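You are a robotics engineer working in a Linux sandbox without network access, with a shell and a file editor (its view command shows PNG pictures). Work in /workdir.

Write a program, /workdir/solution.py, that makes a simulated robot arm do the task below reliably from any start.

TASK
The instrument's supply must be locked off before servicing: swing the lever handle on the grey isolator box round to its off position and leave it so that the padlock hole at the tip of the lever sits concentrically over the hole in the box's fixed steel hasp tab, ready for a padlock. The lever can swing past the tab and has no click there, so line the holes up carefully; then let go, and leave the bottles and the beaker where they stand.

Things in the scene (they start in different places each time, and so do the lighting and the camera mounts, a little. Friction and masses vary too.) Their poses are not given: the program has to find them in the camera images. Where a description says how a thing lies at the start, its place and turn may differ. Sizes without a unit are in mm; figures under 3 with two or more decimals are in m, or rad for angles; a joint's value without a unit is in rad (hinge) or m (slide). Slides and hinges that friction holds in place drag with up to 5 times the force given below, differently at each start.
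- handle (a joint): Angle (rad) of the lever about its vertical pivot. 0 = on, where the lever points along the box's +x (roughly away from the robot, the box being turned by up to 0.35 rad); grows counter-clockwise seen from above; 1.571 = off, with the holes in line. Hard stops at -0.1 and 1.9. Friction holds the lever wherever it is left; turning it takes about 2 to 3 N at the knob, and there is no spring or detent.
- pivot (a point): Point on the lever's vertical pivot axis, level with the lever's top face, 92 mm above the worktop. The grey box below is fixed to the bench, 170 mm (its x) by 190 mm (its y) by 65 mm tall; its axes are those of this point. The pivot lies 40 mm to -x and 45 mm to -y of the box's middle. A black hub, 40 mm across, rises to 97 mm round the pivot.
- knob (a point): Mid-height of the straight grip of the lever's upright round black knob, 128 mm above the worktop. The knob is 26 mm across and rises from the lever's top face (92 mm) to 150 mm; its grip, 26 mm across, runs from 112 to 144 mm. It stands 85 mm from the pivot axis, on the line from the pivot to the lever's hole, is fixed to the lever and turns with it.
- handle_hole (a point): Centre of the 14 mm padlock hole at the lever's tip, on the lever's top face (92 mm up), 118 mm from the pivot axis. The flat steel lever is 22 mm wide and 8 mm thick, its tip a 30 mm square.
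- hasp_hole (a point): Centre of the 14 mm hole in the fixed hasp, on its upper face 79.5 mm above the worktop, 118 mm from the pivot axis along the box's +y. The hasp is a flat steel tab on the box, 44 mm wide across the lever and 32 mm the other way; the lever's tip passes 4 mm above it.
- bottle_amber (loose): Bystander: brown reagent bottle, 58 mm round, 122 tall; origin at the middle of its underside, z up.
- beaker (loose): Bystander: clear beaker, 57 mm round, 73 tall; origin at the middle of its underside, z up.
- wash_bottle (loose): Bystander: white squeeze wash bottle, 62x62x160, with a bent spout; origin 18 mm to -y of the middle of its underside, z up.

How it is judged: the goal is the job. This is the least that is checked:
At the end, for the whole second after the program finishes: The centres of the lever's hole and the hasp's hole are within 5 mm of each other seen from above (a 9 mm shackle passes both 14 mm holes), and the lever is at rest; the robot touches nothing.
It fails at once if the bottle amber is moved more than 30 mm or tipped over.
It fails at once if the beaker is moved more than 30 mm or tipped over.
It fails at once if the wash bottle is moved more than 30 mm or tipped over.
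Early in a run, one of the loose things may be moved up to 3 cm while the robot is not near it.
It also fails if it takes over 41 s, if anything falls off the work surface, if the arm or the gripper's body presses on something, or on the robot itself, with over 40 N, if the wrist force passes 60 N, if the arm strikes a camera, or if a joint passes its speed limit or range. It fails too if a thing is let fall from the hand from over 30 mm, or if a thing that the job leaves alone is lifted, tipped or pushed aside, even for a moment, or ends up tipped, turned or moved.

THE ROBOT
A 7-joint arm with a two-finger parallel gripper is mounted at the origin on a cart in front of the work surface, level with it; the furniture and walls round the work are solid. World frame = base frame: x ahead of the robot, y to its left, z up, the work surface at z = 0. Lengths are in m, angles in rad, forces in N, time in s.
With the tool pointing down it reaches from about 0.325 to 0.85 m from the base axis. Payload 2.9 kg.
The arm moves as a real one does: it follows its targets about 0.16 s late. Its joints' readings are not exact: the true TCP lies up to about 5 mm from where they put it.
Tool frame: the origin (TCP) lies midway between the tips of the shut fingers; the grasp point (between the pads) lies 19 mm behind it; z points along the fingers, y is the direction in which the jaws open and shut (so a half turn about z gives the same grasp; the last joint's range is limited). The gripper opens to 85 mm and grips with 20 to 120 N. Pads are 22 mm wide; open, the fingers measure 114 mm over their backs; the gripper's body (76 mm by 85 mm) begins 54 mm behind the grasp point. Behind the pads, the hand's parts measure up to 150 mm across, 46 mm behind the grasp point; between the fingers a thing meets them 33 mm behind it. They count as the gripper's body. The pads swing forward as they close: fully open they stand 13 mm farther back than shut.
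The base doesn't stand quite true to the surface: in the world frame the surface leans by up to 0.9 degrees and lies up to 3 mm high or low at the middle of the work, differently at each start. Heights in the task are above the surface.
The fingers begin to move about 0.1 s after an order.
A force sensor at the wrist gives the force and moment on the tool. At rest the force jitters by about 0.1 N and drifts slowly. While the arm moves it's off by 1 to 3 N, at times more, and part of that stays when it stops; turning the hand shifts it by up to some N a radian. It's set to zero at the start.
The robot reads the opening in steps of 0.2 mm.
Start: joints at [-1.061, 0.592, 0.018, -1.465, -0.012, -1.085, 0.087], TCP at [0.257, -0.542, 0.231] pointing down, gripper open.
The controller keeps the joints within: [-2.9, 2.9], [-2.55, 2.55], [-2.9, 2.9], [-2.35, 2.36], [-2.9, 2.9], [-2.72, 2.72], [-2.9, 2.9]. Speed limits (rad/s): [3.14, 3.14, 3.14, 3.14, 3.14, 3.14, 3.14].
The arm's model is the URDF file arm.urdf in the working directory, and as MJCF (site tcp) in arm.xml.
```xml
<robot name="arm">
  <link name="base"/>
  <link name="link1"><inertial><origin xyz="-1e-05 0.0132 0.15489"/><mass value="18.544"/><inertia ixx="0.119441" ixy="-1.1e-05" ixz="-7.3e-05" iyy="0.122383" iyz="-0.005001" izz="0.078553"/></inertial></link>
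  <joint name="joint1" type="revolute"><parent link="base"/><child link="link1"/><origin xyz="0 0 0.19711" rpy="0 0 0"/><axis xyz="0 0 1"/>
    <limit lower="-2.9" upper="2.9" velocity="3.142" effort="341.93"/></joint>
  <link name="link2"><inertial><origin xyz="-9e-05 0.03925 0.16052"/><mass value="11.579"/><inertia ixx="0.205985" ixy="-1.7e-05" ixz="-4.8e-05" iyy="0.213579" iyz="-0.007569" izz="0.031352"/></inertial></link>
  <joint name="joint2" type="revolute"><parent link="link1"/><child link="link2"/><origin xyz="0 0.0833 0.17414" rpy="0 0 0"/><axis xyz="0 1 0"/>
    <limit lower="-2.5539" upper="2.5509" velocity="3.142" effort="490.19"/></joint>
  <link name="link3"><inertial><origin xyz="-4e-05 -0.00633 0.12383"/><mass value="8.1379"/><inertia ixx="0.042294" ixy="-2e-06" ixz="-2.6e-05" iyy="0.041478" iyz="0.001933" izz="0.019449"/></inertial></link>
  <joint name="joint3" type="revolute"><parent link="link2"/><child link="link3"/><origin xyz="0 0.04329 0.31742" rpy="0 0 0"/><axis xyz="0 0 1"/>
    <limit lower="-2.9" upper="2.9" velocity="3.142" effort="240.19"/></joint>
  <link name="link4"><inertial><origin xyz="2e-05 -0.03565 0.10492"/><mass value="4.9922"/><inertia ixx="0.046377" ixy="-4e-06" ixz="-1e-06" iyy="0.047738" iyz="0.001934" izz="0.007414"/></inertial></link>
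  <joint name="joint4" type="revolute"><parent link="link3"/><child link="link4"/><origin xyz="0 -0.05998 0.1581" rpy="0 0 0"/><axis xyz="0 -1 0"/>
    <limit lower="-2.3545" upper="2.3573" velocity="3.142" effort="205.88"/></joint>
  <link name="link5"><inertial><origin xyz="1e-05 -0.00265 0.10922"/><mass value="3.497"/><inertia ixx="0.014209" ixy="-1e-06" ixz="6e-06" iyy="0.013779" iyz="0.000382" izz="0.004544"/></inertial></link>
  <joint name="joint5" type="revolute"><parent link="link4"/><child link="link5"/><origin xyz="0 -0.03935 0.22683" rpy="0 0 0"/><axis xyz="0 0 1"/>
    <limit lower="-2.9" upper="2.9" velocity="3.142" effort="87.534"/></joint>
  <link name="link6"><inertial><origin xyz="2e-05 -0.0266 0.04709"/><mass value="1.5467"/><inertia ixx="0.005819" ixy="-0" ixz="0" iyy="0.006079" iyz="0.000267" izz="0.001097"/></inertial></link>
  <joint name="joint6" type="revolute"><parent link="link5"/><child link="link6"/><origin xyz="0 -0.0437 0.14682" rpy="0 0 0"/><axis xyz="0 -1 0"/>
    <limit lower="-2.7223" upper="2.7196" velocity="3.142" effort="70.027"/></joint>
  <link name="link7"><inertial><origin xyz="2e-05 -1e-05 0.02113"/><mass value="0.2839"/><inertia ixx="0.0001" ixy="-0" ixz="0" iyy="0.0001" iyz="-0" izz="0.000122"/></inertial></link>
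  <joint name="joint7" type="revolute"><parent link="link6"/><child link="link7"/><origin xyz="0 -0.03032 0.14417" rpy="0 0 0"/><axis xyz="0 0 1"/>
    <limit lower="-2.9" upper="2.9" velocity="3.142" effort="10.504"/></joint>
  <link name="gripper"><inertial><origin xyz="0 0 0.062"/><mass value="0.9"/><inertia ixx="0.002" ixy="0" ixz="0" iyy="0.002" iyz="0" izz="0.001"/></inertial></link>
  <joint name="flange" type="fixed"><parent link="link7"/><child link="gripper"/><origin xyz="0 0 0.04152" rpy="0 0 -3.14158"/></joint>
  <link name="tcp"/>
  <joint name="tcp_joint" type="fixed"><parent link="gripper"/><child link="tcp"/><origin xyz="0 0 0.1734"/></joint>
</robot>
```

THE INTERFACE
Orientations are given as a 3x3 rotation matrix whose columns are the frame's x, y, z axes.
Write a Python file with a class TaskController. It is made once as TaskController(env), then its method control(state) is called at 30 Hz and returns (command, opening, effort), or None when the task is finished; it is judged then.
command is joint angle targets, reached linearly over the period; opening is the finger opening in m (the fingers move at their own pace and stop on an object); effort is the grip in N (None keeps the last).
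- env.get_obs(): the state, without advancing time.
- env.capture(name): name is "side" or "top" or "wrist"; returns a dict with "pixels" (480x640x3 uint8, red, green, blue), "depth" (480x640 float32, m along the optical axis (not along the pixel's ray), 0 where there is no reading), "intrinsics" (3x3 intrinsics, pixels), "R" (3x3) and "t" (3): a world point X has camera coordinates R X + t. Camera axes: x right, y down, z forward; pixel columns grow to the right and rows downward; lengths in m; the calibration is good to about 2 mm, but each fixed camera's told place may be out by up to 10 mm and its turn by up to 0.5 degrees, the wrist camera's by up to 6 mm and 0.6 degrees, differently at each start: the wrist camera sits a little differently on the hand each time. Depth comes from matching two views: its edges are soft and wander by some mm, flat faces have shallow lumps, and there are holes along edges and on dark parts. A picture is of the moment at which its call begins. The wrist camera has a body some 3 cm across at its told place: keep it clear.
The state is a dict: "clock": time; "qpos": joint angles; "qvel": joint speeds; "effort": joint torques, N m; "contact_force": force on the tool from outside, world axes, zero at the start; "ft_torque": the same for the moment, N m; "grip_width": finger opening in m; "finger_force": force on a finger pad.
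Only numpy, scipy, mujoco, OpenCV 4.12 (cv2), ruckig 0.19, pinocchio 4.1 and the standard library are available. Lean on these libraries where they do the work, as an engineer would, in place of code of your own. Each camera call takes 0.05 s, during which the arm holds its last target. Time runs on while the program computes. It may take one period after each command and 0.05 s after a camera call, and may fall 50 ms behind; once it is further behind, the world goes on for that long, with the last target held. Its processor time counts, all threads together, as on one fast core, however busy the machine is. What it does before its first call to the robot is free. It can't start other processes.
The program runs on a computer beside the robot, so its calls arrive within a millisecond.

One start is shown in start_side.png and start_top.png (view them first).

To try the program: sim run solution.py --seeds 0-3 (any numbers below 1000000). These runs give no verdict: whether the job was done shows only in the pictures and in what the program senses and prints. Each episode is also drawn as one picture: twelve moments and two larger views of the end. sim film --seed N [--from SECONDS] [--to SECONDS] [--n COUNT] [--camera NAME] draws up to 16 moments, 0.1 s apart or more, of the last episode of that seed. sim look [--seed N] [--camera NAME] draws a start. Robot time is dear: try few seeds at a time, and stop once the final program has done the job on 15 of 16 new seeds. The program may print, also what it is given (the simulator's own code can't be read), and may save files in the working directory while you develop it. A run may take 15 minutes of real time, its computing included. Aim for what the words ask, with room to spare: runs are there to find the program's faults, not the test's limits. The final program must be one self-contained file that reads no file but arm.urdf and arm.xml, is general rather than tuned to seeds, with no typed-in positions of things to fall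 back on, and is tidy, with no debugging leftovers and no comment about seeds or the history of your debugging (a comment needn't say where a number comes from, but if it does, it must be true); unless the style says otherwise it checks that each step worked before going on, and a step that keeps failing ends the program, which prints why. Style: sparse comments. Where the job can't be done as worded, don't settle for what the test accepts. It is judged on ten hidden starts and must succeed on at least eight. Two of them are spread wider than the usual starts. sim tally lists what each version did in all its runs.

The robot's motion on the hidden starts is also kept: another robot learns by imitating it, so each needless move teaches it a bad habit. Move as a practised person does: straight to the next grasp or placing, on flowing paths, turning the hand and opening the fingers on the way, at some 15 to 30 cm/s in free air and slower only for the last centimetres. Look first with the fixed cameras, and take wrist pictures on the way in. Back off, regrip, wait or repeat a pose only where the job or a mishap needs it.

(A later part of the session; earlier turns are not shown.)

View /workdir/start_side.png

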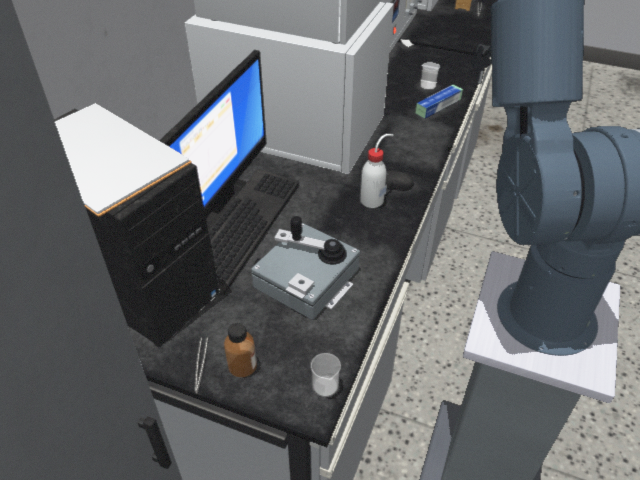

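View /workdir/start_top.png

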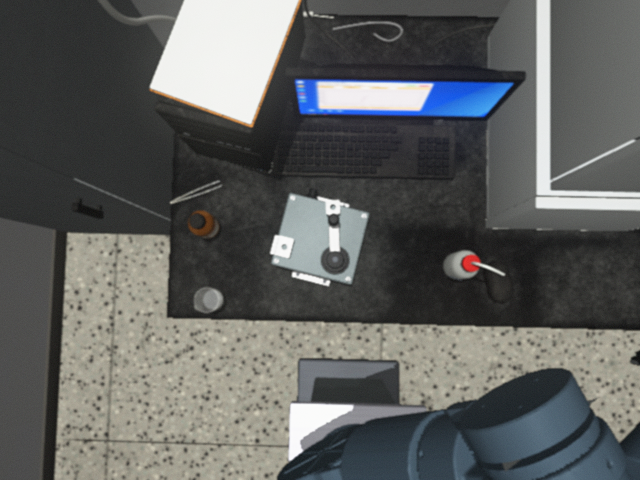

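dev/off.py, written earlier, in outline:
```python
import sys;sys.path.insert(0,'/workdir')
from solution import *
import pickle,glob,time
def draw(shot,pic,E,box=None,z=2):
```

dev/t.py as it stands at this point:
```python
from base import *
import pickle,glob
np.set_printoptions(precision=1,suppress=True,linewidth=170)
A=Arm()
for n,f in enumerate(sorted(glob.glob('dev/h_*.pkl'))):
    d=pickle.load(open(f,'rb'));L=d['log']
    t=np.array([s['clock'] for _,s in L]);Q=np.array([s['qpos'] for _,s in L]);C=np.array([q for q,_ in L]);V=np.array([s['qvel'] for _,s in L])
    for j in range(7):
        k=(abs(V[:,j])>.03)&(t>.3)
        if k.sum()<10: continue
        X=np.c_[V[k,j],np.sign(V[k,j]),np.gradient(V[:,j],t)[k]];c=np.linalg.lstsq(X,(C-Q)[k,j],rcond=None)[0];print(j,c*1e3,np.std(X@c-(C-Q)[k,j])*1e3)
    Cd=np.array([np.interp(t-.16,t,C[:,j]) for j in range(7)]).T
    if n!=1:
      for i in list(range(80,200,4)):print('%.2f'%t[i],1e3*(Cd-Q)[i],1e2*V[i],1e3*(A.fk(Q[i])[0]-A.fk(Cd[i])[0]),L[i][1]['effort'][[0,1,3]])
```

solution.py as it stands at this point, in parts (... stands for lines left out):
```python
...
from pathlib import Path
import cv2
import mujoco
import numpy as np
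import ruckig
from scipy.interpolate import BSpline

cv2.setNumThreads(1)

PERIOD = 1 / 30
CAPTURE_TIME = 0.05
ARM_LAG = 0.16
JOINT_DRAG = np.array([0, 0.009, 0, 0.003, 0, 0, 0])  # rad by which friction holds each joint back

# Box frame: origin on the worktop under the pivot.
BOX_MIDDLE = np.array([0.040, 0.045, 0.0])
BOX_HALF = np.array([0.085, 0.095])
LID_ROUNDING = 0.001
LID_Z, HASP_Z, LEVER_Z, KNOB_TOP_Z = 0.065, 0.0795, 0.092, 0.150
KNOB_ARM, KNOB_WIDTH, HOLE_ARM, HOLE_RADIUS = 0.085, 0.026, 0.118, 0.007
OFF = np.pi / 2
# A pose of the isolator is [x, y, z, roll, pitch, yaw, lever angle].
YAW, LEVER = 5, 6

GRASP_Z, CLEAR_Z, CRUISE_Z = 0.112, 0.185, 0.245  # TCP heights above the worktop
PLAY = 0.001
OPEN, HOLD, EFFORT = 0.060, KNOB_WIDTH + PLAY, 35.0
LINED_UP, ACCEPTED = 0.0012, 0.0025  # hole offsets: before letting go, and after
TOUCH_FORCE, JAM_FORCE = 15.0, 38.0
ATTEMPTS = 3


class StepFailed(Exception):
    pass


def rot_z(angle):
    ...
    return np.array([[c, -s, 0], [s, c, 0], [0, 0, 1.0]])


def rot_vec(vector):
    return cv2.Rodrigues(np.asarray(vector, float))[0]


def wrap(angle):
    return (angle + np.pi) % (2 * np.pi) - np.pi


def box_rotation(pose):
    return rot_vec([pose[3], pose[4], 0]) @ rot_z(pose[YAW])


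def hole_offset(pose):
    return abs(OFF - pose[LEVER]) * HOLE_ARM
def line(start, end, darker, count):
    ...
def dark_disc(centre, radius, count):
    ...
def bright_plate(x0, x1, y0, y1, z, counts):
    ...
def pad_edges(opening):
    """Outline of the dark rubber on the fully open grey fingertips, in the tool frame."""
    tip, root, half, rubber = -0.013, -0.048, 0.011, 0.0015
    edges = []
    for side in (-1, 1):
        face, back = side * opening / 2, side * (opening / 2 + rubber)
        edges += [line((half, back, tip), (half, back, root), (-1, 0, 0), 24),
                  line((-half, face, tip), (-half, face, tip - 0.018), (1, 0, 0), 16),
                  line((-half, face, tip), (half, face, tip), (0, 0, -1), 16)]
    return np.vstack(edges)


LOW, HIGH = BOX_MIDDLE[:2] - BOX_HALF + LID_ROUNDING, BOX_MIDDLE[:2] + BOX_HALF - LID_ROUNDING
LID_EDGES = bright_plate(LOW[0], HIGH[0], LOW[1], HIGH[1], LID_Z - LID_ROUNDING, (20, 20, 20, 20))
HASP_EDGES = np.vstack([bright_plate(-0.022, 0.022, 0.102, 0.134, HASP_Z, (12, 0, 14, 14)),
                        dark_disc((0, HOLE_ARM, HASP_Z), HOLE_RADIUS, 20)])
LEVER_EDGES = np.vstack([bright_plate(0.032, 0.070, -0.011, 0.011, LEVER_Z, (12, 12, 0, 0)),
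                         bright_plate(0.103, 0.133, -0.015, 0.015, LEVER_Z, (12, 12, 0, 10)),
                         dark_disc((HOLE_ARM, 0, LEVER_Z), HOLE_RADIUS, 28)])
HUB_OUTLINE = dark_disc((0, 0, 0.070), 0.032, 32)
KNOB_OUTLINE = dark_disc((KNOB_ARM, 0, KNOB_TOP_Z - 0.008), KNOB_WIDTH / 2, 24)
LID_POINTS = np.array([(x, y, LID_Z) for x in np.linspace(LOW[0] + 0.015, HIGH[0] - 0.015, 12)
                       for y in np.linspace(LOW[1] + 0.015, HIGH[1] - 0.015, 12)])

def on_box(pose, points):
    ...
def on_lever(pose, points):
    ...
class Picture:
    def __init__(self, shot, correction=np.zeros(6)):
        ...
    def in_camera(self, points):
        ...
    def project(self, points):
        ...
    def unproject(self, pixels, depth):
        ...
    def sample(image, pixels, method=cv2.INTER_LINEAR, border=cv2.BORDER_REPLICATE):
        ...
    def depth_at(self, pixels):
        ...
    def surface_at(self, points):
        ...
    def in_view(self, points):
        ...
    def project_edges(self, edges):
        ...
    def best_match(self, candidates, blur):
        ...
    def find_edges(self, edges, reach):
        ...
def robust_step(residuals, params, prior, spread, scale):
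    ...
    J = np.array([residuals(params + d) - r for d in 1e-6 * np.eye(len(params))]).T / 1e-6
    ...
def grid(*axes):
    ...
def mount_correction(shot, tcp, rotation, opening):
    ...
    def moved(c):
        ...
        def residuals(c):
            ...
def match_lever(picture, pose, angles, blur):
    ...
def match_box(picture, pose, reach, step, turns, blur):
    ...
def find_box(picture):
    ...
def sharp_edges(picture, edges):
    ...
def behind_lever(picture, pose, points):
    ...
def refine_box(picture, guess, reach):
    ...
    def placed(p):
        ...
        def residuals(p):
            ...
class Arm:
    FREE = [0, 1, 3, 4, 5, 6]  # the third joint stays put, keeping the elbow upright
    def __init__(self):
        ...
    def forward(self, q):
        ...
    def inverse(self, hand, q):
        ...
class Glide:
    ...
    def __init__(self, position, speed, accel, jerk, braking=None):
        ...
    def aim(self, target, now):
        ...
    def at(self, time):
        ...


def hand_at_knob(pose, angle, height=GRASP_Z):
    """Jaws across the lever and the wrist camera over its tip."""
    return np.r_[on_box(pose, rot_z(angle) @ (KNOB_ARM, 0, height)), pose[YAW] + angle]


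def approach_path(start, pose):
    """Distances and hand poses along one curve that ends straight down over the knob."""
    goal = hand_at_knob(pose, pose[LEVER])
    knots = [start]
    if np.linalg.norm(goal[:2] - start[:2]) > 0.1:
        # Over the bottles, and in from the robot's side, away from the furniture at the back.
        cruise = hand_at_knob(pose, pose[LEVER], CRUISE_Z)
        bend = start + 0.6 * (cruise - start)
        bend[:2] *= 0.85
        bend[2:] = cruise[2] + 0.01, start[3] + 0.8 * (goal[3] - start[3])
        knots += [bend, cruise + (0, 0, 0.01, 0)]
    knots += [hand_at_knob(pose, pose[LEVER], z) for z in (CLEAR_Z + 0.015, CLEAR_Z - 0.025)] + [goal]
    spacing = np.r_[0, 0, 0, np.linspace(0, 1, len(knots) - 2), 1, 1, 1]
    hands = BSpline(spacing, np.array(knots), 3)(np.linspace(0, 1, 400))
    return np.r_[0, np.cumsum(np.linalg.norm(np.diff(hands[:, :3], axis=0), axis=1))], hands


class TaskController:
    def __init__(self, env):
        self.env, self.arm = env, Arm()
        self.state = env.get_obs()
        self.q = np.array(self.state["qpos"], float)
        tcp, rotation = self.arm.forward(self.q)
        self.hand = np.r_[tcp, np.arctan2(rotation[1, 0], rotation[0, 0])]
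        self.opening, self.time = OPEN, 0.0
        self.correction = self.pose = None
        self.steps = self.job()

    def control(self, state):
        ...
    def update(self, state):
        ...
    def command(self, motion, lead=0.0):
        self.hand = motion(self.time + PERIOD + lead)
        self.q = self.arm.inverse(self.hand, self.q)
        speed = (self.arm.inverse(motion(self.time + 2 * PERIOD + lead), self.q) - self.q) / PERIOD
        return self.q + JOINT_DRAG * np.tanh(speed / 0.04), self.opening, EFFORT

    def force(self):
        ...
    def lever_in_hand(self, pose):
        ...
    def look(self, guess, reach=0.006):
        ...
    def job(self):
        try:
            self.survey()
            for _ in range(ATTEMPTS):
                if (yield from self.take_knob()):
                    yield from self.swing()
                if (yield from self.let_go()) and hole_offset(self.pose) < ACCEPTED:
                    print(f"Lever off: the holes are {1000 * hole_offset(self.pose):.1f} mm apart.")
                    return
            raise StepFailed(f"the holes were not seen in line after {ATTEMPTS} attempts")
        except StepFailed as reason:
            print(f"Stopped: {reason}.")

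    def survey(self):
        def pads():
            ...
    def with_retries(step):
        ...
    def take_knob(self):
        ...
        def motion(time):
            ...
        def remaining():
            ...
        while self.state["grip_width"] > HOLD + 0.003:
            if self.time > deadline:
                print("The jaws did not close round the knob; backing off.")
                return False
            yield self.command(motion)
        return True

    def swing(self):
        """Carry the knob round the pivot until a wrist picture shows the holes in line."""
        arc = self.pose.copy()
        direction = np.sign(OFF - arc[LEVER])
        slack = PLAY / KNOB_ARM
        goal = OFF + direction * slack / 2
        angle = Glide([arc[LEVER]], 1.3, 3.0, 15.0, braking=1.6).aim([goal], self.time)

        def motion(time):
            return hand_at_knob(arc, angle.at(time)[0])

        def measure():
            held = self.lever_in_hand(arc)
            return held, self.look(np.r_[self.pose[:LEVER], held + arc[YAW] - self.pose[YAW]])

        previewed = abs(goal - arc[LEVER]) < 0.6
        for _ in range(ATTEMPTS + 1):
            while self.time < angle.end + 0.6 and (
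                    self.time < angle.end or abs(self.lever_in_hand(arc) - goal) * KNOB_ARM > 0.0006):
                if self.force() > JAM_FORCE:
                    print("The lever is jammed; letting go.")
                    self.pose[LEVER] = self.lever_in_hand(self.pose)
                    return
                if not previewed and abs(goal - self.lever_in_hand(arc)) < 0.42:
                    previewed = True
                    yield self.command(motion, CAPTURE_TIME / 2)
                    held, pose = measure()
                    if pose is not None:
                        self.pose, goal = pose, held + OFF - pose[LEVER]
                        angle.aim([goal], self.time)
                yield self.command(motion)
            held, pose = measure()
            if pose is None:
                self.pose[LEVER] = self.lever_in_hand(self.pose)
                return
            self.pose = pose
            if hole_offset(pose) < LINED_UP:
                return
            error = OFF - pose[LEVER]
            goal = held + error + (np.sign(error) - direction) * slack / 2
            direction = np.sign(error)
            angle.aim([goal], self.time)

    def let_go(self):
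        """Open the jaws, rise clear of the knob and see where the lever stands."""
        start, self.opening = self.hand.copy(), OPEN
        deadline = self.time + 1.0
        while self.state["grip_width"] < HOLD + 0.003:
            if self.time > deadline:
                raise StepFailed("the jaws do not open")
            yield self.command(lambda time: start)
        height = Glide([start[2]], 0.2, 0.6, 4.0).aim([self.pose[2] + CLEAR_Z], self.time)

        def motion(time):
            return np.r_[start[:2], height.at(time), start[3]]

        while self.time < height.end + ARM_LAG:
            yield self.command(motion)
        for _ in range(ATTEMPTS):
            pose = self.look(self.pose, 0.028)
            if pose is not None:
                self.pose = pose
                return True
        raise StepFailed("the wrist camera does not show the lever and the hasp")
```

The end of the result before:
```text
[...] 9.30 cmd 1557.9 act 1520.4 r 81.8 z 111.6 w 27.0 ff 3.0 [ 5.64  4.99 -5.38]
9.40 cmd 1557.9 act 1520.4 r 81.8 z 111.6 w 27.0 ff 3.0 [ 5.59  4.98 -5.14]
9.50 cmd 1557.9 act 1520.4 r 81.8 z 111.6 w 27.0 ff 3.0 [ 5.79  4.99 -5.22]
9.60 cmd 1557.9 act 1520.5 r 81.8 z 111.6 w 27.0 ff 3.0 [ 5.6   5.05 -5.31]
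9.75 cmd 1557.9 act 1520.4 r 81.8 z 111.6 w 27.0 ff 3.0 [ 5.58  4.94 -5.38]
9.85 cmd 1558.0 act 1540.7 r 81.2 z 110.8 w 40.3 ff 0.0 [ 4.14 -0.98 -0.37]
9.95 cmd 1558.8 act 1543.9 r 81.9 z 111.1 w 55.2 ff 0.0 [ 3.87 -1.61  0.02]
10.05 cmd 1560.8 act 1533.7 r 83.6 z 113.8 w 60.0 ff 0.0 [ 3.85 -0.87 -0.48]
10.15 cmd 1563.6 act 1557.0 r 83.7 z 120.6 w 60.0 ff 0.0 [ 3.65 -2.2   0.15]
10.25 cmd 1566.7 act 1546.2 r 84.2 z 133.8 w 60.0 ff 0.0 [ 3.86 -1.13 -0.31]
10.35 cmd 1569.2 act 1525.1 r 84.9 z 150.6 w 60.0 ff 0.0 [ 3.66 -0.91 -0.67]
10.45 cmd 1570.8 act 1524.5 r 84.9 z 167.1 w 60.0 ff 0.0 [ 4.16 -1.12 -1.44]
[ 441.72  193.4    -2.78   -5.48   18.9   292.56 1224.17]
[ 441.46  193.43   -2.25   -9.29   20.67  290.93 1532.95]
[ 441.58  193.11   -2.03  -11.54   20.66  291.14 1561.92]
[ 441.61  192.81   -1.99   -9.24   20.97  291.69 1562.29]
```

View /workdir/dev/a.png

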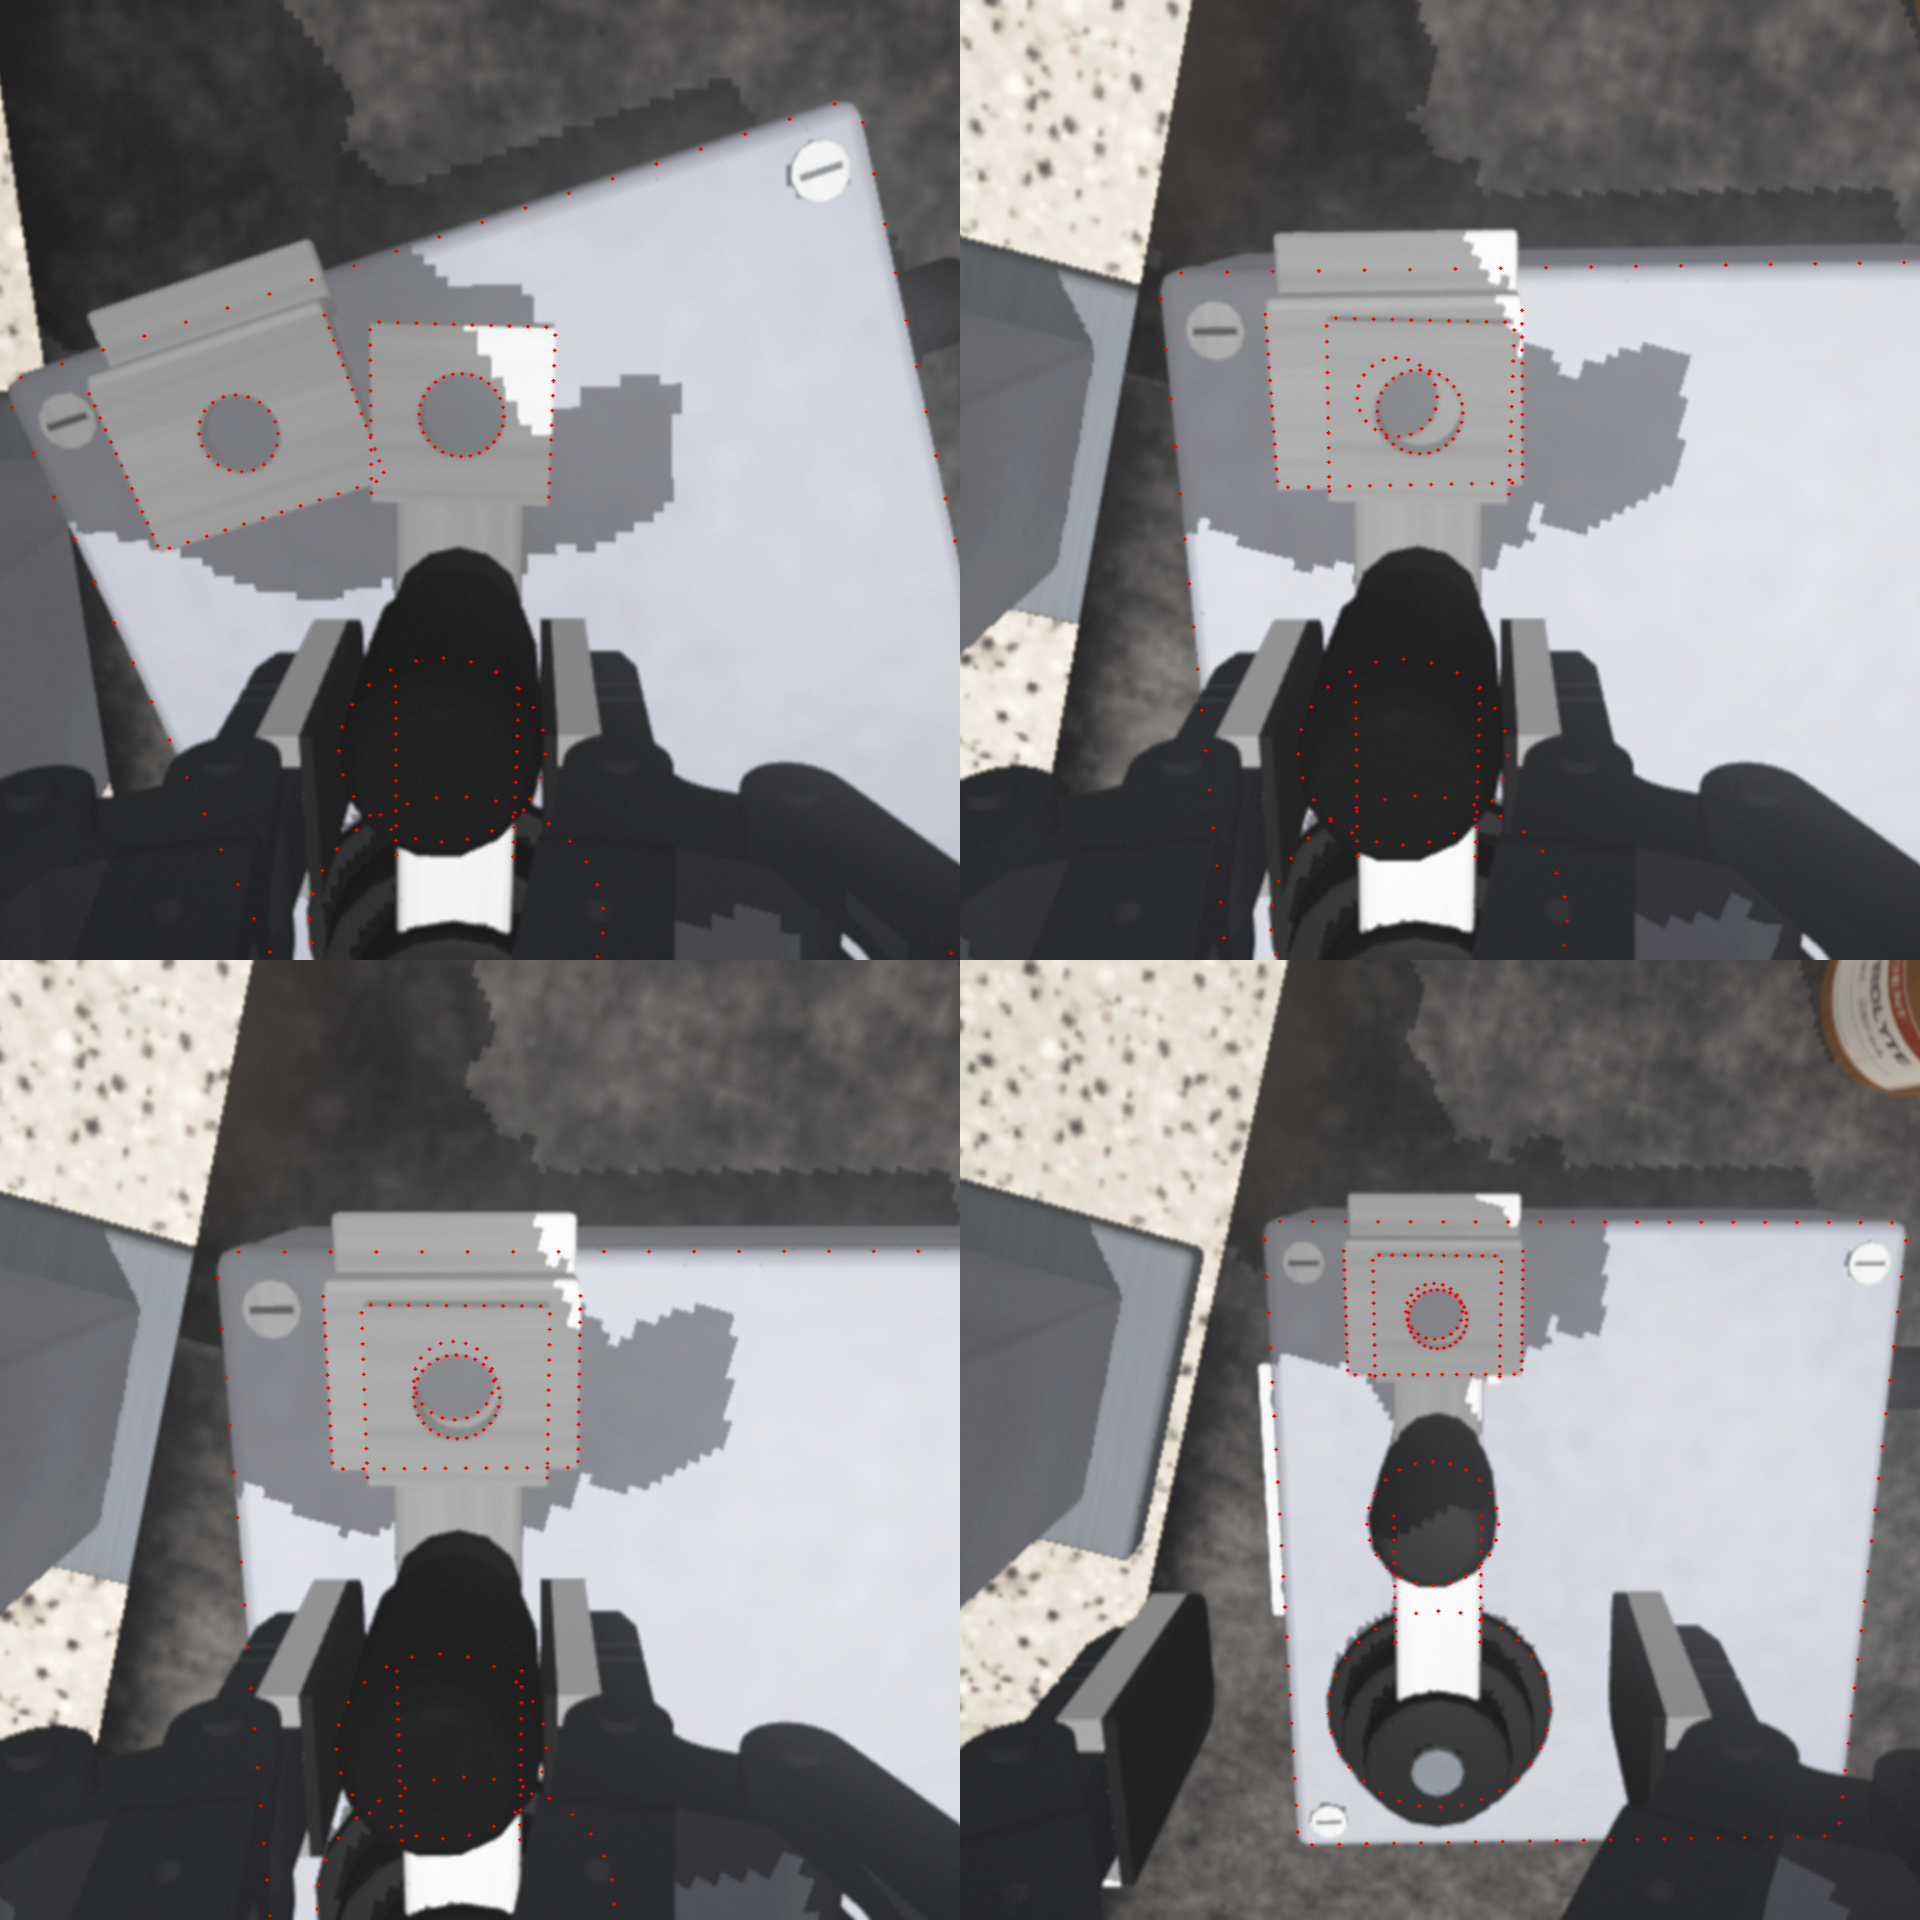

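```bash
cd /workdir; cat > dev/t.py <<'E'
from off import *
np.set_printoptions(precision=1)
d=pickle.load(open(sys.argv[1],'rb'));L=d['log'][:-1]
t=np.array([s['clock'] for s,_,_ in L]);Q=np.array([s['qpos'] for s,_,_ in L]);C=np.array([r[0] for _,r,_ in L]);V=np.array([s['qvel'] for s,_,_ in L]);H=np.array([h for *_,h in L])
Cd=np.array([np.interp(t-.2,t,C[:,j]) for j in range(7)]).T;Hd=np.array([np.interp(t-.2,t,H[:,j]) for j in range(3)]).T
for i in range(0,len(t),3):
    if t[i]<7.6 or 9.5<t[i]<11.6:print('%.2f'%t[i],1e3*(Cd-Q)[i],(1e2*V[i]).round().astype(int),1e3*(A.forward(Q[i])[0]-Hd[i]),L[i][0]['effort'][[0,1,3,4]])
E
python dev/t.py dev/r_0.1928.pkl
```

```text
0.00 [  1.  -12.7   0.  -21.7  -2.2  26.4   2.3] [-1  0 -1  0  0  0  0] [-0. -0. -0.] [  0.6 -81.3  22.6  -1.7]
0.20 [  1.1 -12.4   0.1 -21.4  -2.1  26.1   2.3] [-1 -1  0 -4 -1  4  0] [-0.1 -0.1  0.1] [   4.2 -114.7   -5.7   -2.6]
0.30 [  1.  -12.7  -0.3  -7.   -2.3  11.5   2.1] [  0  -3   1 -18   0  15   0] [-1.1  2.5 -4.1] [  14.  -152.6    8.2   -3.9]
0.40 [ 2.2 -9.   0.4  2.7 -2.1  3.3  0.7] [  2 -15  -1 -11  -1   7   0] [-3.1  3.6 -2.6] [  33.2 -149.4    5.3   -5. ]
0.50 [ 0.9 -1.7  0.3  6.  -1.9 -0.9  3.3] [ 12 -20   0 -24   0  12 -14] [-1.9  3.1  1.3] [  36.5 -145.9   -3.7   -5.8]
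0.60 [-1.8  3.3  0.4  8.9 -1.7 -2.8  4.9] [ 20 -26   0 -40   0  15 -21] [-0.8  3.9  3.2] [  35.6 -146.2   -4.2   -5.7]
0.70 [-3.4  4.6  0.4  9.7 -1.3 -2.7  4.9] [ 28 -33   0 -51   0  19 -27] [-0.4  4.6  3.5] [  36.8 -146.3   -3.4   -5.1]
0.80 [-4.   4.8  0.4  8.4 -0.7 -1.7  3.5] [ 35 -38   0 -57   0  20 -28] [-0.3  4.3  3.9] [  35.2 -134.3   -1.1   -4.3]
0.90 [-4.2  5.3  0.4  6.3 -0.1 -0.5  1.6] [ 40 -39   0 -56   0  19 -27] [-0.2  3.6  4.6] [  33.2 -119.6    0.9   -3.5]
1.00 [-4.5  6.   0.5  5.2  0.6  0.1  0.5] [ 43 -37   0 -53   0  17 -24] [-0.2  3.1  5.1] [  33.  -111.1    1.6   -2.6]
1.10 [-5.   6.6  0.6  4.6  1.3  0.5 -0.4] [ 47 -35   0 -49   0  15 -20] [-0.2  2.8  5.4] [  33.5 -106.4    2.    -1.8]
1.20 [-5.4  6.9  0.7  4.1  2.   0.7 -1.1] [ 50 -33   0 -45   0  12 -16] [-0.3  2.5  5.4] [  34.1 -102.2    2.5   -0.9]
1.30 [-5.9  7.1  0.8  3.6  2.7  0.9 -1.7] [ 54 -31   0 -41   0  10 -11] [-0.3  2.3  5.5] [ 34.7 -97.5   2.9  -0. ]
1.40 [-6.3  7.3  0.9  3.1  3.4  1.2 -2.4] [ 58 -29   0 -36   0   7  -7] [-0.4  2.   5.5] [ 35.3 -92.6   3.3   0.8]
1.50 [-6.6  7.4  1.   2.6  4.   1.3 -3. ] [ 61 -27   0 -32   0   5  -2] [-0.4  1.7  5.5] [ 35.7 -87.8   3.8   1.6]
1.60 [-6.9  7.5  1.   2.1  4.6  1.5 -2.7] [ 65 -24   0 -27   0   3   0] [-0.3  1.4  5.5] [ 36.  -83.1   4.4   2.3]
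1.70 [-7.1  7.5  1.1  1.5  5.1  1.6  0.3] [ 68 -20   0 -22   0   2  10] [-0.3  1.2  5.6] [ 36.1 -78.5   5.    2.9]
1.80 [-7.3  7.4  1.2  1.   5.6  1.7 -0.2] [ 71 -17   0 -17   0   0  11] [-0.2  0.9  5.6] [ 36.  -74.2   5.7   3.4]
1.90 [-7.3  7.2  1.2  0.4  6.   1.3 -0.3] [ 73 -13   0 -11   0   0  14] [0.1 0.6 5.6] [ 35.7 -69.4   6.7   3.9]
2.00 [-7.2  6.7  1.3 -0.6  6.2 -0.4 -0.3] [74 -7  0 -4  0  0 16] [1.3 0.1 5.6] [ 35.  -59.1   8.4   4.1]
2.10 [-6.9  5.6  1.2 -0.9  6.5 -3.2 -0.2] [74  2  1  0  0  0 18] [ 3.5 -0.5  5.1] [ 34.2 -36.4  12.1   4.3]
2.20 [-6.4 12.7  1.2  3.9  6.5 -6.8  0. ] [73 -1  0  1  0  0 19] [ 3.3 -0.4  3.7] [34.  17.3 30.6  4.3]
2.30 [ -6.1  17.7   1.3   9.8   6.3 -11.1   0.3] [71  7  0  8  0  0 19] [ 1.5 -0.1  2. ] [32.  21.8 45.5  4.2]
2.40 [ -5.6  17.2   1.2   9.2   6.2 -11.9   0.7] [69 11  0 17  0 -8 18] [ 1.9 -0.1  1.7] [30.9 17.3 41.9  3.9]
2.50 [ -5.   16.3   1.1   8.3   5.9 -11.5   1.1] [65 15  0 22  0 -7 17] [ 2.2 -0.   1.7] [30.2 16.9 42.5  3.5]
2.60 [ -4.4  15.7   1.1   7.9   5.5 -11.4   1.4] [61 20  0 27  0 -8 16] [2.3 0.  1.6] [29.1 16.8 43.4  3. ]
2.70 [ -3.9  15.1   1.    7.4   5.1 -11.2   1.7] [57 24  0 33  0 -9 15] [2.4 0.2 1.5] [28.1 15.3 44.   2.3]
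2.80 [ -3.3  14.5   1.    7.    4.5 -11.1   1.8] [ 52  27   0  38   0 -11  13] [2.5 0.3 1.4] [27.2 13.1 44.6  1.6]
2.90 [ -2.8  13.8   0.9   6.6   3.9 -10.9   1.8] [ 47  31   0  43   0 -12  12] [2.5 0.5 1.3] [26.3 10.6 45.2  0.8]
3.00 [ -2.4  13.1   0.8   6.3   3.2 -10.8   1.8] [ 42  35   0  47   0 -13  11] [2.5 0.7 1.1] [25.6  7.9 45.8 -0.1]
3.10 [ -2.   12.4   0.7   6.1   2.4 -10.8   1.9] [ 38  38   0  52   0 -14  10] [2.5 1.  0.9] [25.2  4.5 46.  -1.1]
3.20 [ -1.8  11.7   0.5   6.1   1.7 -11.1   2.4] [ 34  41   0  55   0 -14   9] [2.3 1.2 0.5] [25.  -0.1 45.6 -2.1]
3.35 [ -1.9   9.7  -0.5   5.8   0.4 -13.    3.3] [27 42  2 48  1 -8  5] [ 2.5  2.6 -0.5] [ 21.1 -25.7  36.9  -3.6]
3.45 [  9.4  28.4   0.5  28.8  -0.5 -17.    5. ] [22 41  2 41  0  2  1] [-2.8 -7.5  2.4] [ 20.3 -11.6  32.3  -4.7]
3.55 [  2.6  12.6  -0.6  23.4  -1.4 -12.4   4. ] [ 8 38 -1  3  0 17  0] [-5.3 -3.7 -4.6] [  8.3 -41.5  20.8  -5.8]
3.70 [ 0.8 10.4  0.2  5.6 -2.5 -8.   2.7] [  0  25  -1 -18   0  43 -11] [-1.8 -0.7 -1.9] [  3.4 -55.1  -0.6  -7.5]
3.80 [-5.3 18.6 -0.1 -4.6 -4.  13.9 -4.9] [  0  19  -1 -18   0  38 -12] [-3.8  2.6  5.6] [-16.1 -35.4   5.2  -8.6]
3.90 [-7.5 11.5 -0.1  0.8 -2.9  0.2 -2.9] [  0  21   0 -14  -2  34  -6] [-3.8  3.7  0.1] [-25.7 -34.4   5.2  -7. ]
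4.00 [-9.  11.5 -0.3  0.8 -2.8  0.3 -3.1] [-1 18  1 -9 -1 28 -2] [-4.2  4.5  0.2] [-28.5 -31.    5.1  -7.7]
4.10 [-6.8  8.8 -0.1  0.2 -1.6 -0.3 -1.5] [-5 20  0 -7 -2 23  0] [-3.5  3.1 -1. ] [-24.8 -36.4   3.9  -7.2]
4.20 [-4.2  4.4 -0.2  0.  -1.   0.2 -0.6] [-3 16  0 -5 -1 17  0] [-3.6  1.2 -3.3] [-21.9 -51.6   4.3  -7.3]
4.30 [-1.9  1.5 -0.3 -0.1 -0.7  0.4 -0.3] [-2 10  0 -3 -1 12  0] [-3.5 -0.2 -4.7] [-22.1 -57.9   4.3  -7.2]
4.40 [-0.8  1.1 -0.3 -0.3 -0.5  0.8  0. ] [-1  3  0 -1  0  7  0] [-2.6 -0.5 -4. ] [-22.7 -61.9   4.1  -7.2]
4.50 [-0.3  1.  -0.1 -0.6 -0.2  1.4  0.2] [ 0 -1  0  1  0  3  0] [-1.1 -0.2 -1.4] [-23.1 -67.    3.5  -7.1]
4.60 [-0.2 -2.  -0.3 -0.2 -0.1  0.7  0.2] [0 0 0 0 0 1 0] [-0.6 -0.  -1.1] [-23.4 -72.6   2.8  -7.1]
4.70 [-0.2 -1.7 -0.2 -0.4 -0.1  0.3  3.2] [ 0  0  0  0  0  0 -8] [-0.3  0.1 -0.9] [-14.5 -79.4   1.9  -7.1]
4.80 [ 1.6 -2.2 -0.2 -0.6 -0.1  0.1 10. ] [  0   0   0   0   0   0 -25] [ 0.1 -0.8 -1. ] [ 15.1 -92.   -1.1  -7.2]
4.90 [ 5.5 -3.1  0.5  0.2  0.7 -0.6 15.9] [  5   0  -2  -1  -3   1 -47] [ 0.7 -3.7 -1.3] [  32.7 -111.4    1.9   -7.2]
5.00 [ 7.5 -5.2  1.1 -0.3  3.3 -1.5 19.9] [ 12  -1   1  -3   0   2 -72] [ 1.6 -5.6 -1.4] [  36.6 -137.9   -1.    -4.5]
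5.10 [ 7.5 -7.3  0.7 -0.3  3.2 -3.7 22. ] [ 16  -4   0  -7   0   6 -92] [ 1.9 -5.1 -1.3] [  32.9 -135.6   -2.6   -4.6]
5.20 [ 7.5 -8.1  0.2  0.4  3.  -5.5 19.8] [  19   -6    0  -11    0    5 -104] [ 2.2 -4.6 -0.9] [  30.  -136.6   -2.7   -4.6]
5.30 [ 7.7 -7.8  0.2  0.6  2.9 -5.6 16.6] [  19   -7    0  -14    0    8 -109] [ 2.4 -4.5 -0.4] [  28.2 -134.6   -3.4   -4.6]
5.40 [ 7.6 -7.4  0.   0.7  2.8 -6.  15.6] [  18   -9    0  -17    0   10 -111] [ 2.6 -4.1 -0.1] [  26.7 -134.3   -4.    -4.6]
5.50 [ 7.5 -7.1 -0.1  0.6  2.7 -6.4 15.4] [  17  -10    0  -20    0   11 -112] [ 2.8 -3.7  0.2] [  25.7 -133.5   -4.8   -4.6]
5.60 [ 7.5 -6.9 -0.2  0.4  2.6 -6.6 14.7] [  16  -11    0  -23    0   12 -111] [ 3.  -3.3  0.4] [  24.  -131.    -4.9   -4.6]
5.70 [ 7.7 -6.8 -0.4 -0.3  2.5 -6.3 10.6] [  14  -11    0  -23    0   12 -104] [ 3.3 -3.   0.6] [  22.1 -126.6   -4.1   -4.5]
5.80 [ 7.8 -6.6 -0.4 -0.9  2.4 -5.8  7.3] [ 11 -11   0 -22   0  12 -92] [ 3.6 -2.8  0.8] [  21.3 -122.9   -3.6   -4.5]
5.95 [ 7.5 -6.2 -0.6 -1.1  2.2 -5.6  4.2] [  7  -8   0 -17   0   8 -68] [ 3.5 -2.4  0.9] [  19.8 -116.2   -1.7   -4.5]
6.05 [  9.9  -9.2  -0.5  -8.5   2.2  -2.  -21.6] [  6  -7   0 -15   0   8 -59] [ 6.2 -1.8  0.9] [  21.1 -117.7   -3.5   -4.5]
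6.15 [ 7.8 -6.5 -0.5 -3.3  2.2 -4.8 -0.2] [  4  -5   0 -11   0   6 -44] [ 4.2 -1.9  0.8] [  20.1 -112.1   -2.9   -4.4]
6.25 [ 7.8 -6.  -0.4 -4.4  2.4 -4.6 -2.1] [  2  -2   0  -6   0   4 -30] [ 4.6 -1.7  0.6] [  20.  -106.3   -3.4   -4.4]
6.35 [ 8.1 -5.6 -0.1 -5.3  2.6 -3.8 -4.3] [  1   1   0  -3   0   1 -15] [ 4.9 -1.9 -0.1] [ 21.  -96.2  -2.8  -4.4]
6.45 [ 8.4 -3.   0.  -4.4  2.6 -3.  -5.8] [ 0  0  0  0  0  0 -2] [ 5.3 -1.9 -0.4] [ 21.9 -79.2  -0.9  -4.4]
6.55 [ 8.2 -0.4  0.  -2.   2.6 -3.6 -1.4] [0 0 0 0 0 0 0] [ 5.  -2.  -0.4] [ 19.5 -80.6   2.2  -4.4]
6.65 [ 7.7 -1.   0.  -1.   2.6 -4.6  4.9] [0 0 0 0 0 0 2] [ 4.3 -2.2 -0.4] [ 18.8 -84.6   2.6  -4.4]
6.75 [ 7.6 -1.6 -0.  -1.2  2.6 -4.8  4.9] [0 0 0 0 0 0 1] [ 4.2 -2.2 -0.4] [ 18.8 -85.1   2.8  -4.4]
6.85 [ 7.6 -1.6 -0.  -1.2  2.6 -4.8  4.4] [0 0 0 0 0 0 0] [ 4.2 -2.2 -0.4] [ 18.8 -85.2   2.8  -4.4]
6.95 [ 7.6 -1.6 -0.  -1.2  2.6 -4.8  4.3] [0 0 0 0 0 0 0] [ 4.2 -2.2 -0.4] [ 18.9 -85.2   2.8  -4.4]
7.05 [ 7.6 -1.6 -0.  -1.2  2.6 -4.8  4.2] [0 0 0 0 0 0 0] [ 4.2 -2.2 -0.4] [ 18.9 -85.2   2.8  -4.4]
7.15 [ 7.6 -1.6 -0.  -1.2  2.6 -4.8  4.2] [0 0 0 0 0 0 0] [ 4.2 -2.2 -0.4] [ 18.9 -85.2   2.8  -4.4]
7.30 [ 7.6 -1.6 -0.  -1.2  2.6 -4.8  4.2] [0 0 0 0 0 0 0] [ 4.2 -2.2 -0.4] [ 18.8 -84.    3.1  -4.4]
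7.40 [ 7.5 -1.  -0.  -0.8  2.6 -4.8  3.8] [0 0 0 0 0 0 1] [ 4.1 -2.2 -0.4] [ 18.2 -79.5   4.8  -4.4]
7.50 [ 7.4 -0.6 -0.  -0.2  2.6 -5.   3.9] [0 0 0 0 0 0 1] [ 4.  -2.2 -0.4] [ 17.8 -81.9   5.2  -4.4]
9.60 [ 7.3 -1.2 -0.  -0.3  2.6 -5.3  3.8] [0 0 0 0 0 0 0] [ 3.8 -2.3 -0.4] [ 17.7 -82.2   5.5  -4.4]
9.75 [ 7.3 -1.2 -0.  -0.3  2.6 -5.3  3.8] [0 0 0 0 0 0 0] [ 3.8 -2.3 -0.4] [ 17.7 -82.2   5.5  -4.4]
9.85 [ 7.4 -2.1 -0.2  1.1  2.1 -3.6  3.6] [-1  0  0  4 -1  2  4] [ 2.4 -3.3 -1.3] [ 28.3 -90.9   7.   -3.7]
9.95 [ 5.8 -1.4 -0.   1.3  2.1 -3.5  2.1] [3 1 2 1 0 1 1] [ 1.9 -2.7 -0.9] [  23.4 -135.8   11.8   -2.5]
10.05 [ 3.4 -4.6 -0.   3.   2.1 -5.   1.5] [  2 -10   0   1   0   0   0] [ 2.4 -0.9  1.1] [  22.2 -144.2   25.3   -1.1]
10.15 [ 1.5 -0.7 -0.1  6.4  2.4  0.1  1.1] [  1 -17   0   4   0 -28   0] [ 0.6 -1.2  3.4] [  21.4 -144.8   40.1    1. ]
10.25 [ 0.7  2.8 -0.   3.3  3.5  5.2  0.2] [  1 -25   0  13   0 -33   0] [ 1.5 -0.4  6. ] [  22.3 -139.4   36.6    3.7]
10.35 [ 0.2  4.4  0.1  1.3  4.8  3.6 -0.9] [  0 -28   0  13   0 -37   0] [3.3 0.8 7.4] [  21.8 -120.5   35.4    5.1]
10.45 [ 0.   4.4  0.2  2.3  5.1  0.4 -2.1] [  0 -25   0  12   3 -35   0] [3.6 1.  7.2] [  21.9 -102.6   35.6    4.3]
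10.55 [-0.2  4.   0.4  3.5  4.4 -3.4 -2.9] [  0 -16   0  10   2 -25   0] [3.6 1.3 6.6] [ 21.5 -80.8  34.5   4.6]
10.65 [-0.3  1.8  0.4  3.4  2.8 -4.8 -1.9] [  0  -2   0   4   2 -12  -1] [2.9 1.3 4.9] [ 21.1 -70.3  32.5   4.3]
10.75 [ 0.   3.2  0.2  2.8  1.6 -3.8 -1.3] [ 0 -1  0  0  1 -5 -1] [0.9 0.1 1.8] [ 20.9 -57.4  36.6   4.1]
10.90 [-0.   4.8  0.2  1.3  0.8 -1.2 -0.7] [ 0  0  0  0  0 -1  0] [0.6 0.1 2.1] [ 20.6 -35.3  36.1   4.2]
11.00 [-0.2  4.8  0.3  0.7  0.5 -0.5 -0.5] [ 0  0  0  2  0 -1  0] [0.8 0.4 2.5] [ 20.3 -36.1  37.5   4.2]
11.10 [-0.1  3.   0.3 -0.9  0.3  1.5 -0.2] [ 0  0  0  5  0 -5  0] [1.5 0.9 3.1] [17.5 -3.2 39.3  4.2]
11.25 [-1.3  1.   0.3  2.3  0.3 -3.3  0.2] [ 0 18  0 -2  0 -1 11] [-1.8 -0.8 -4.7] [ 8.8 -3.8 23.4  4. ]
11.35 [-2.   6.   0.3 -9.9 -0.6 16.3  4.8] [ 0 21  1 -2  0 36  6] [-2.3 -0.6  0.4] [  5.5 -11.3  -4.5   3. ]
11.45 [-1.9 -4.2  0.1 -6.2 -1.2 -1.2  2.9] [  0  23   0 -16   0  32   1] [-1.1  0.7 -5.9] [  3.6 -23.6   0.7   1.7]
11.55 [-1.7 -5.   0.  -4.4 -2.2  2.1  1.6] [  0  20   0 -11   0  30   0] [-3.3 -0.8 -6.8] [  3.1 -34.6   2.6   0.1]
```

```bash
cd /workdir; python - <<'E'
s=open('/workdir/solution.py').read()
def rep(a,b):
    global s
    assert s.count(a)==1,a
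    s=s.replace(a,b)
rep('''def wrap(angle):
    return (angle + np.pi) % (2 * np.pi) - np.pi


''','')
rep("ARM_LAG = 0.16","ARM_LAG = 0.17")
rep("""bright_plate(0.032, 0.070, -0.011, 0.011, LEVER_Z, (12, 12, 0, 0)),
""","""bright_plate(0.022, 0.070, -0.011, 0.011, LEVER_Z, (14, 14, 0, 0)),
                         bright_plate(0.094, 0.102, -0.011, 0.011, LEVER_Z, (6, 6, 0, 0)),
""")
a=s.index("def approach_path");b=s.index("class TaskController")
s=s[:a]+'''def approach_path(start, pose):
    """Distances and hand poses along one curve that ends straight down over the knob."""
    goal = hand_at_knob(pose, pose[LEVER])
    if np.linalg.norm(goal[:2] - start[:2]) > 0.1:
        # Over the bottles, bowed towards the robot and away from the furniture at the back.
        corner = hand_at_knob(pose, pose[LEVER], CRUISE_Z)
        bend = start + 0.55 * (corner - start)
        bend[:2] *= 0.9
        bend[2:] = corner[2], start[3] + 0.75 * (goal[3] - start[3])
        controls, knots = [start, bend, corner], [0.6]
    else:
        controls, knots = [start, hand_at_knob(pose, pose[LEVER], CLEAR_Z)], []
    controls += [hand_at_knob(pose, pose[LEVER], CLEAR_Z - 0.01), goal]
    hands = BSpline([0] * 4 + knots + [1] * 4, np.array(controls), 3)(np.linspace(0, 1, 400))
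    return np.r_[0, np.cumsum(np.linalg.norm(np.diff(hands[:, :3], axis=0), axis=1))], hands


'''+s[b:]
rep("0.112, 0.185, 0.245","0.112, 0.185, 0.270")
rep("""        self.opening, self.time = OPEN, 0.0
""","""        self.start_lean = self.q - self.arm.inverse(self.hand, self.q)
        self.opening, self.time = OPEN, 0.0
""")
rep("""        return self.q + JOINT_DRAG * np.tanh(speed / 0.04), self.opening, EFFORT
""","""        self.start_lean *= 0.93
        return self.q + self.start_lean + JOINT_DRAG * np.tanh(speed / 0.04), self.opening, EFFORT
""")
a=s.index("    def swing");
s=s[:a]+'''    def swing(self):
        """Carry the knob round the pivot until a wrist picture shows the holes in line."""
        arc = self.pose.copy()
        direction = np.sign(OFF - arc[LEVER])
        slack = PLAY / KNOB_ARM
        goal = OFF + direction * slack / 2
        angle = Glide([arc[LEVER]], 1.3, 3.5, 20.0, braking=1.8).aim([goal], self.time)
        sent, sag = [(self.time, arc[LEVER])], 0.0

        def motion(time):
            return hand_at_knob(arc, angle.at(time)[0] + sag)

        def step(lead=0.0):
            # The arm yields a few mm to the lever's drag, so the targets run that far ahead.
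            nonlocal sag
            behind = np.interp(self.time - ARM_LAG, *zip(*sent)) - self.lever_in_hand(arc)
            sag += 0.2 * (np.clip(behind, -MAX_SAG, MAX_SAG) - sag)
            sent.append((self.time + PERIOD, angle.at(self.time + PERIOD)[0] + sag))
            return self.command(motion, lead)

        def arrived():
            short = (goal - self.lever_in_hand(arc)) * direction * KNOB_ARM
            return self.time > angle.end + (0.1 if short < 0.0004 else 1.0)

        def measure():
            held = self.lever_in_hand(arc)
            self.pose[LEVER] = held + arc[YAW] - self.pose[YAW]
            return held, self.look(self.pose)

        previewed = abs(goal - arc[LEVER]) < 0.6
        for _ in range(ATTEMPTS + 1):
            while not arrived():
                if self.force() > JAM_FORCE:
                    print("The lever is jammed; letting go.")
                    self.pose[LEVER] = self.lever_in_hand(self.pose)
                    return
                if not previewed and abs(goal - self.lever_in_hand(arc)) < 0.48:
                    # The last moment at which both holes are in plain view.
                    previewed = True
                    yield step(CAPTURE_TIME / 2)
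                    held, pose = measure()
                    if pose is not None:
                        self.pose, goal = pose, held + OFF - pose[LEVER]
                        angle.aim([goal], self.time)
                yield step()
            held, pose = measure()
            if pose is None:
                return
            self.pose = pose
            if hole_offset(pose) < LINED_UP:
                return
            error = OFF - pose[LEVER]
            goal = held + error + (np.sign(error) - direction) * slack / 2
            direction = np.sign(error)
            angle.aim([goal], self.time)

    def let_go(self):
        """Open the jaws, rise clear of the knob and see where the lever stands."""
        start, self.opening = self.hand.copy(), OPEN
        deadline = self.time + 1.0
        while self.state["grip_width"] < HOLD + 0.002:
            if self.time > deadline:
                raise StepFailed("the jaws do not open")
            yield self.command(lambda time: start)
        clear = np.r_[self.arm.forward(self.state["qpos"])[0][:2], max(start[2], self.pose[2] + CLEAR_Z), start[3]]
        rise = Glide(start, 0.2, 0.7, 5.0).aim(clear, self.time)
        while self.time < rise.end + ARM_LAG:
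            yield self.command(rise.at)
        for _ in range(ATTEMPTS):
            pose = self.look(self.pose, 0.028)
            if pose is not None:
                self.pose = pose
                return
        raise StepFailed("the wrist camera does not show the lever and the hasp")
'''
rep("""                if (yield from self.let_go()) and hole_offset(self.pose) < ACCEPTED:
""","""                yield from self.let_go()
                if hole_offset(self.pose) < ACCEPTED:
""")
rep("ATTEMPTS = 3\n","MAX_SAG = 0.16  # rad of lever angle\nATTEMPTS = 3\n")
rep("LINED_UP, ACCEPTED = 0.0012, 0.0025","LINED_UP, ACCEPTED = 0.0015, 0.003")
open('/workdir/solution.py','w').write(s)
E
cat > dev/t.py <<'E'
from off import *
np.set_printoptions(precision=0)
for pose in([.454,-.077,0,0,0,-.84,.43],[.44,.19,0,0,0,.29,.14],[.52,-.12,0,0,0,0,0]):
    pose=np.array(pose);d,h=approach_path(np.array([.257,-.542,.231,-1.127]),pose);g=h[-1]
    print(d[-1],'cabinet',np.hypot(h[:,0]-.57,h[:,1]+.28).min())
    for r in(.5,.4,.3,.25,.2,.16,.12,.1,.075,.05,.03):
        x=np.array([np.interp(d[-1]-r,d,c) for c in h.T]);print(r,1e3*x,1e3*(x-g))
E
python dev/t.py
```

```text
0.6196730878626733 cabinet 0.1448415450028613
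0.5 [ 305. -434.  246. -915.] [-227. -323.  134. -505.]
0.4 [ 351. -345.  256. -752.] [-181. -234.  144. -342.]
0.3 [ 404. -260.  261. -607.] [-128. -149.  149. -197.]
0.25 [ 433. -220.  260. -545.] [ -99. -109.  148. -135.]
0.2 [ 464. -181.  255. -491.] [-68. -70. 143. -81.]
0.16 [ 490. -152.  246. -456.] [-42. -42. 134. -46.]
0.12 [ 515. -128.  226. -429.] [-17. -17. 114. -19.]
0.1 [ 523. -120.  210. -420.] [ -9.  -9.  98. -10.]
0.075 [ 529. -114.  187. -413.] [-3. -3. 75. -3.]
0.05 [ 531. -112.  162. -411.] [-1. -1. 50. -1.]
0.03 [ 532. -111.  142. -410.] [-0. -0. 30. -0.]
0.9063699742651051 cabinet 0.23412263570599975
0.5 [ 365. -151.  258. -176.] [-152. -377.  146. -606.]
0.4 [397. -57. 261.  14.] [-120. -282.  149. -416.]
0.3 [433.  37. 259. 180.] [ -84. -189.  147. -250.]
0.25 [452.  83. 256. 252.] [ -65. -143.  144. -178.]
0.2 [472. 128. 249. 314.] [ -46.  -97.  137. -116.]
0.16 [488. 163. 239. 358.] [-29. -62. 127. -72.]
0.12 [503. 196. 222. 396.] [-14. -30. 110. -34.]
0.1 [510. 209. 208. 411.] [ -8. -16.  96. -19.]
0.075 [514. 220. 186. 423.] [-3. -6. 74. -7.]
0.05 [517. 224. 162. 428.] [-1. -1. 50. -2.]
0.03 [517. 225. 142. 430.] [-0. -0. 30. -0.]
0.6535032110591038 cabinet 0.0999499652238692
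0.5 [ 336. -412.  249. -721.] [-269. -292.  137. -721.]
0.4 [ 394. -330.  257. -485.] [-211. -210.  145. -485.]
0.3 [ 457. -253.  261. -279.] [-148. -133.  149. -279.]
0.25 [ 492. -217.  259. -191.] [-113.  -97.  147. -191.]
0.2 [ 528. -183.  254. -116.] [ -77.  -63.  142. -116.]
0.16 [ 557. -158.  245.  -67.] [-48. -38. 133. -67.]
0.12 [ 584. -136.  225.  -29.] [-21. -16. 113. -29.]
0.1 [ 594. -128.  210.  -15.] [-11.  -8.  98. -15.]
0.075 [ 601. -123.  187.   -5.] [-4. -3. 75. -5.]
0.05 [ 604. -121.  162.   -1.] [-1. -1. 50. -1.]
0.03 [ 605. -120.  142.   -0.] [-0. -0. 30. -0.]
```

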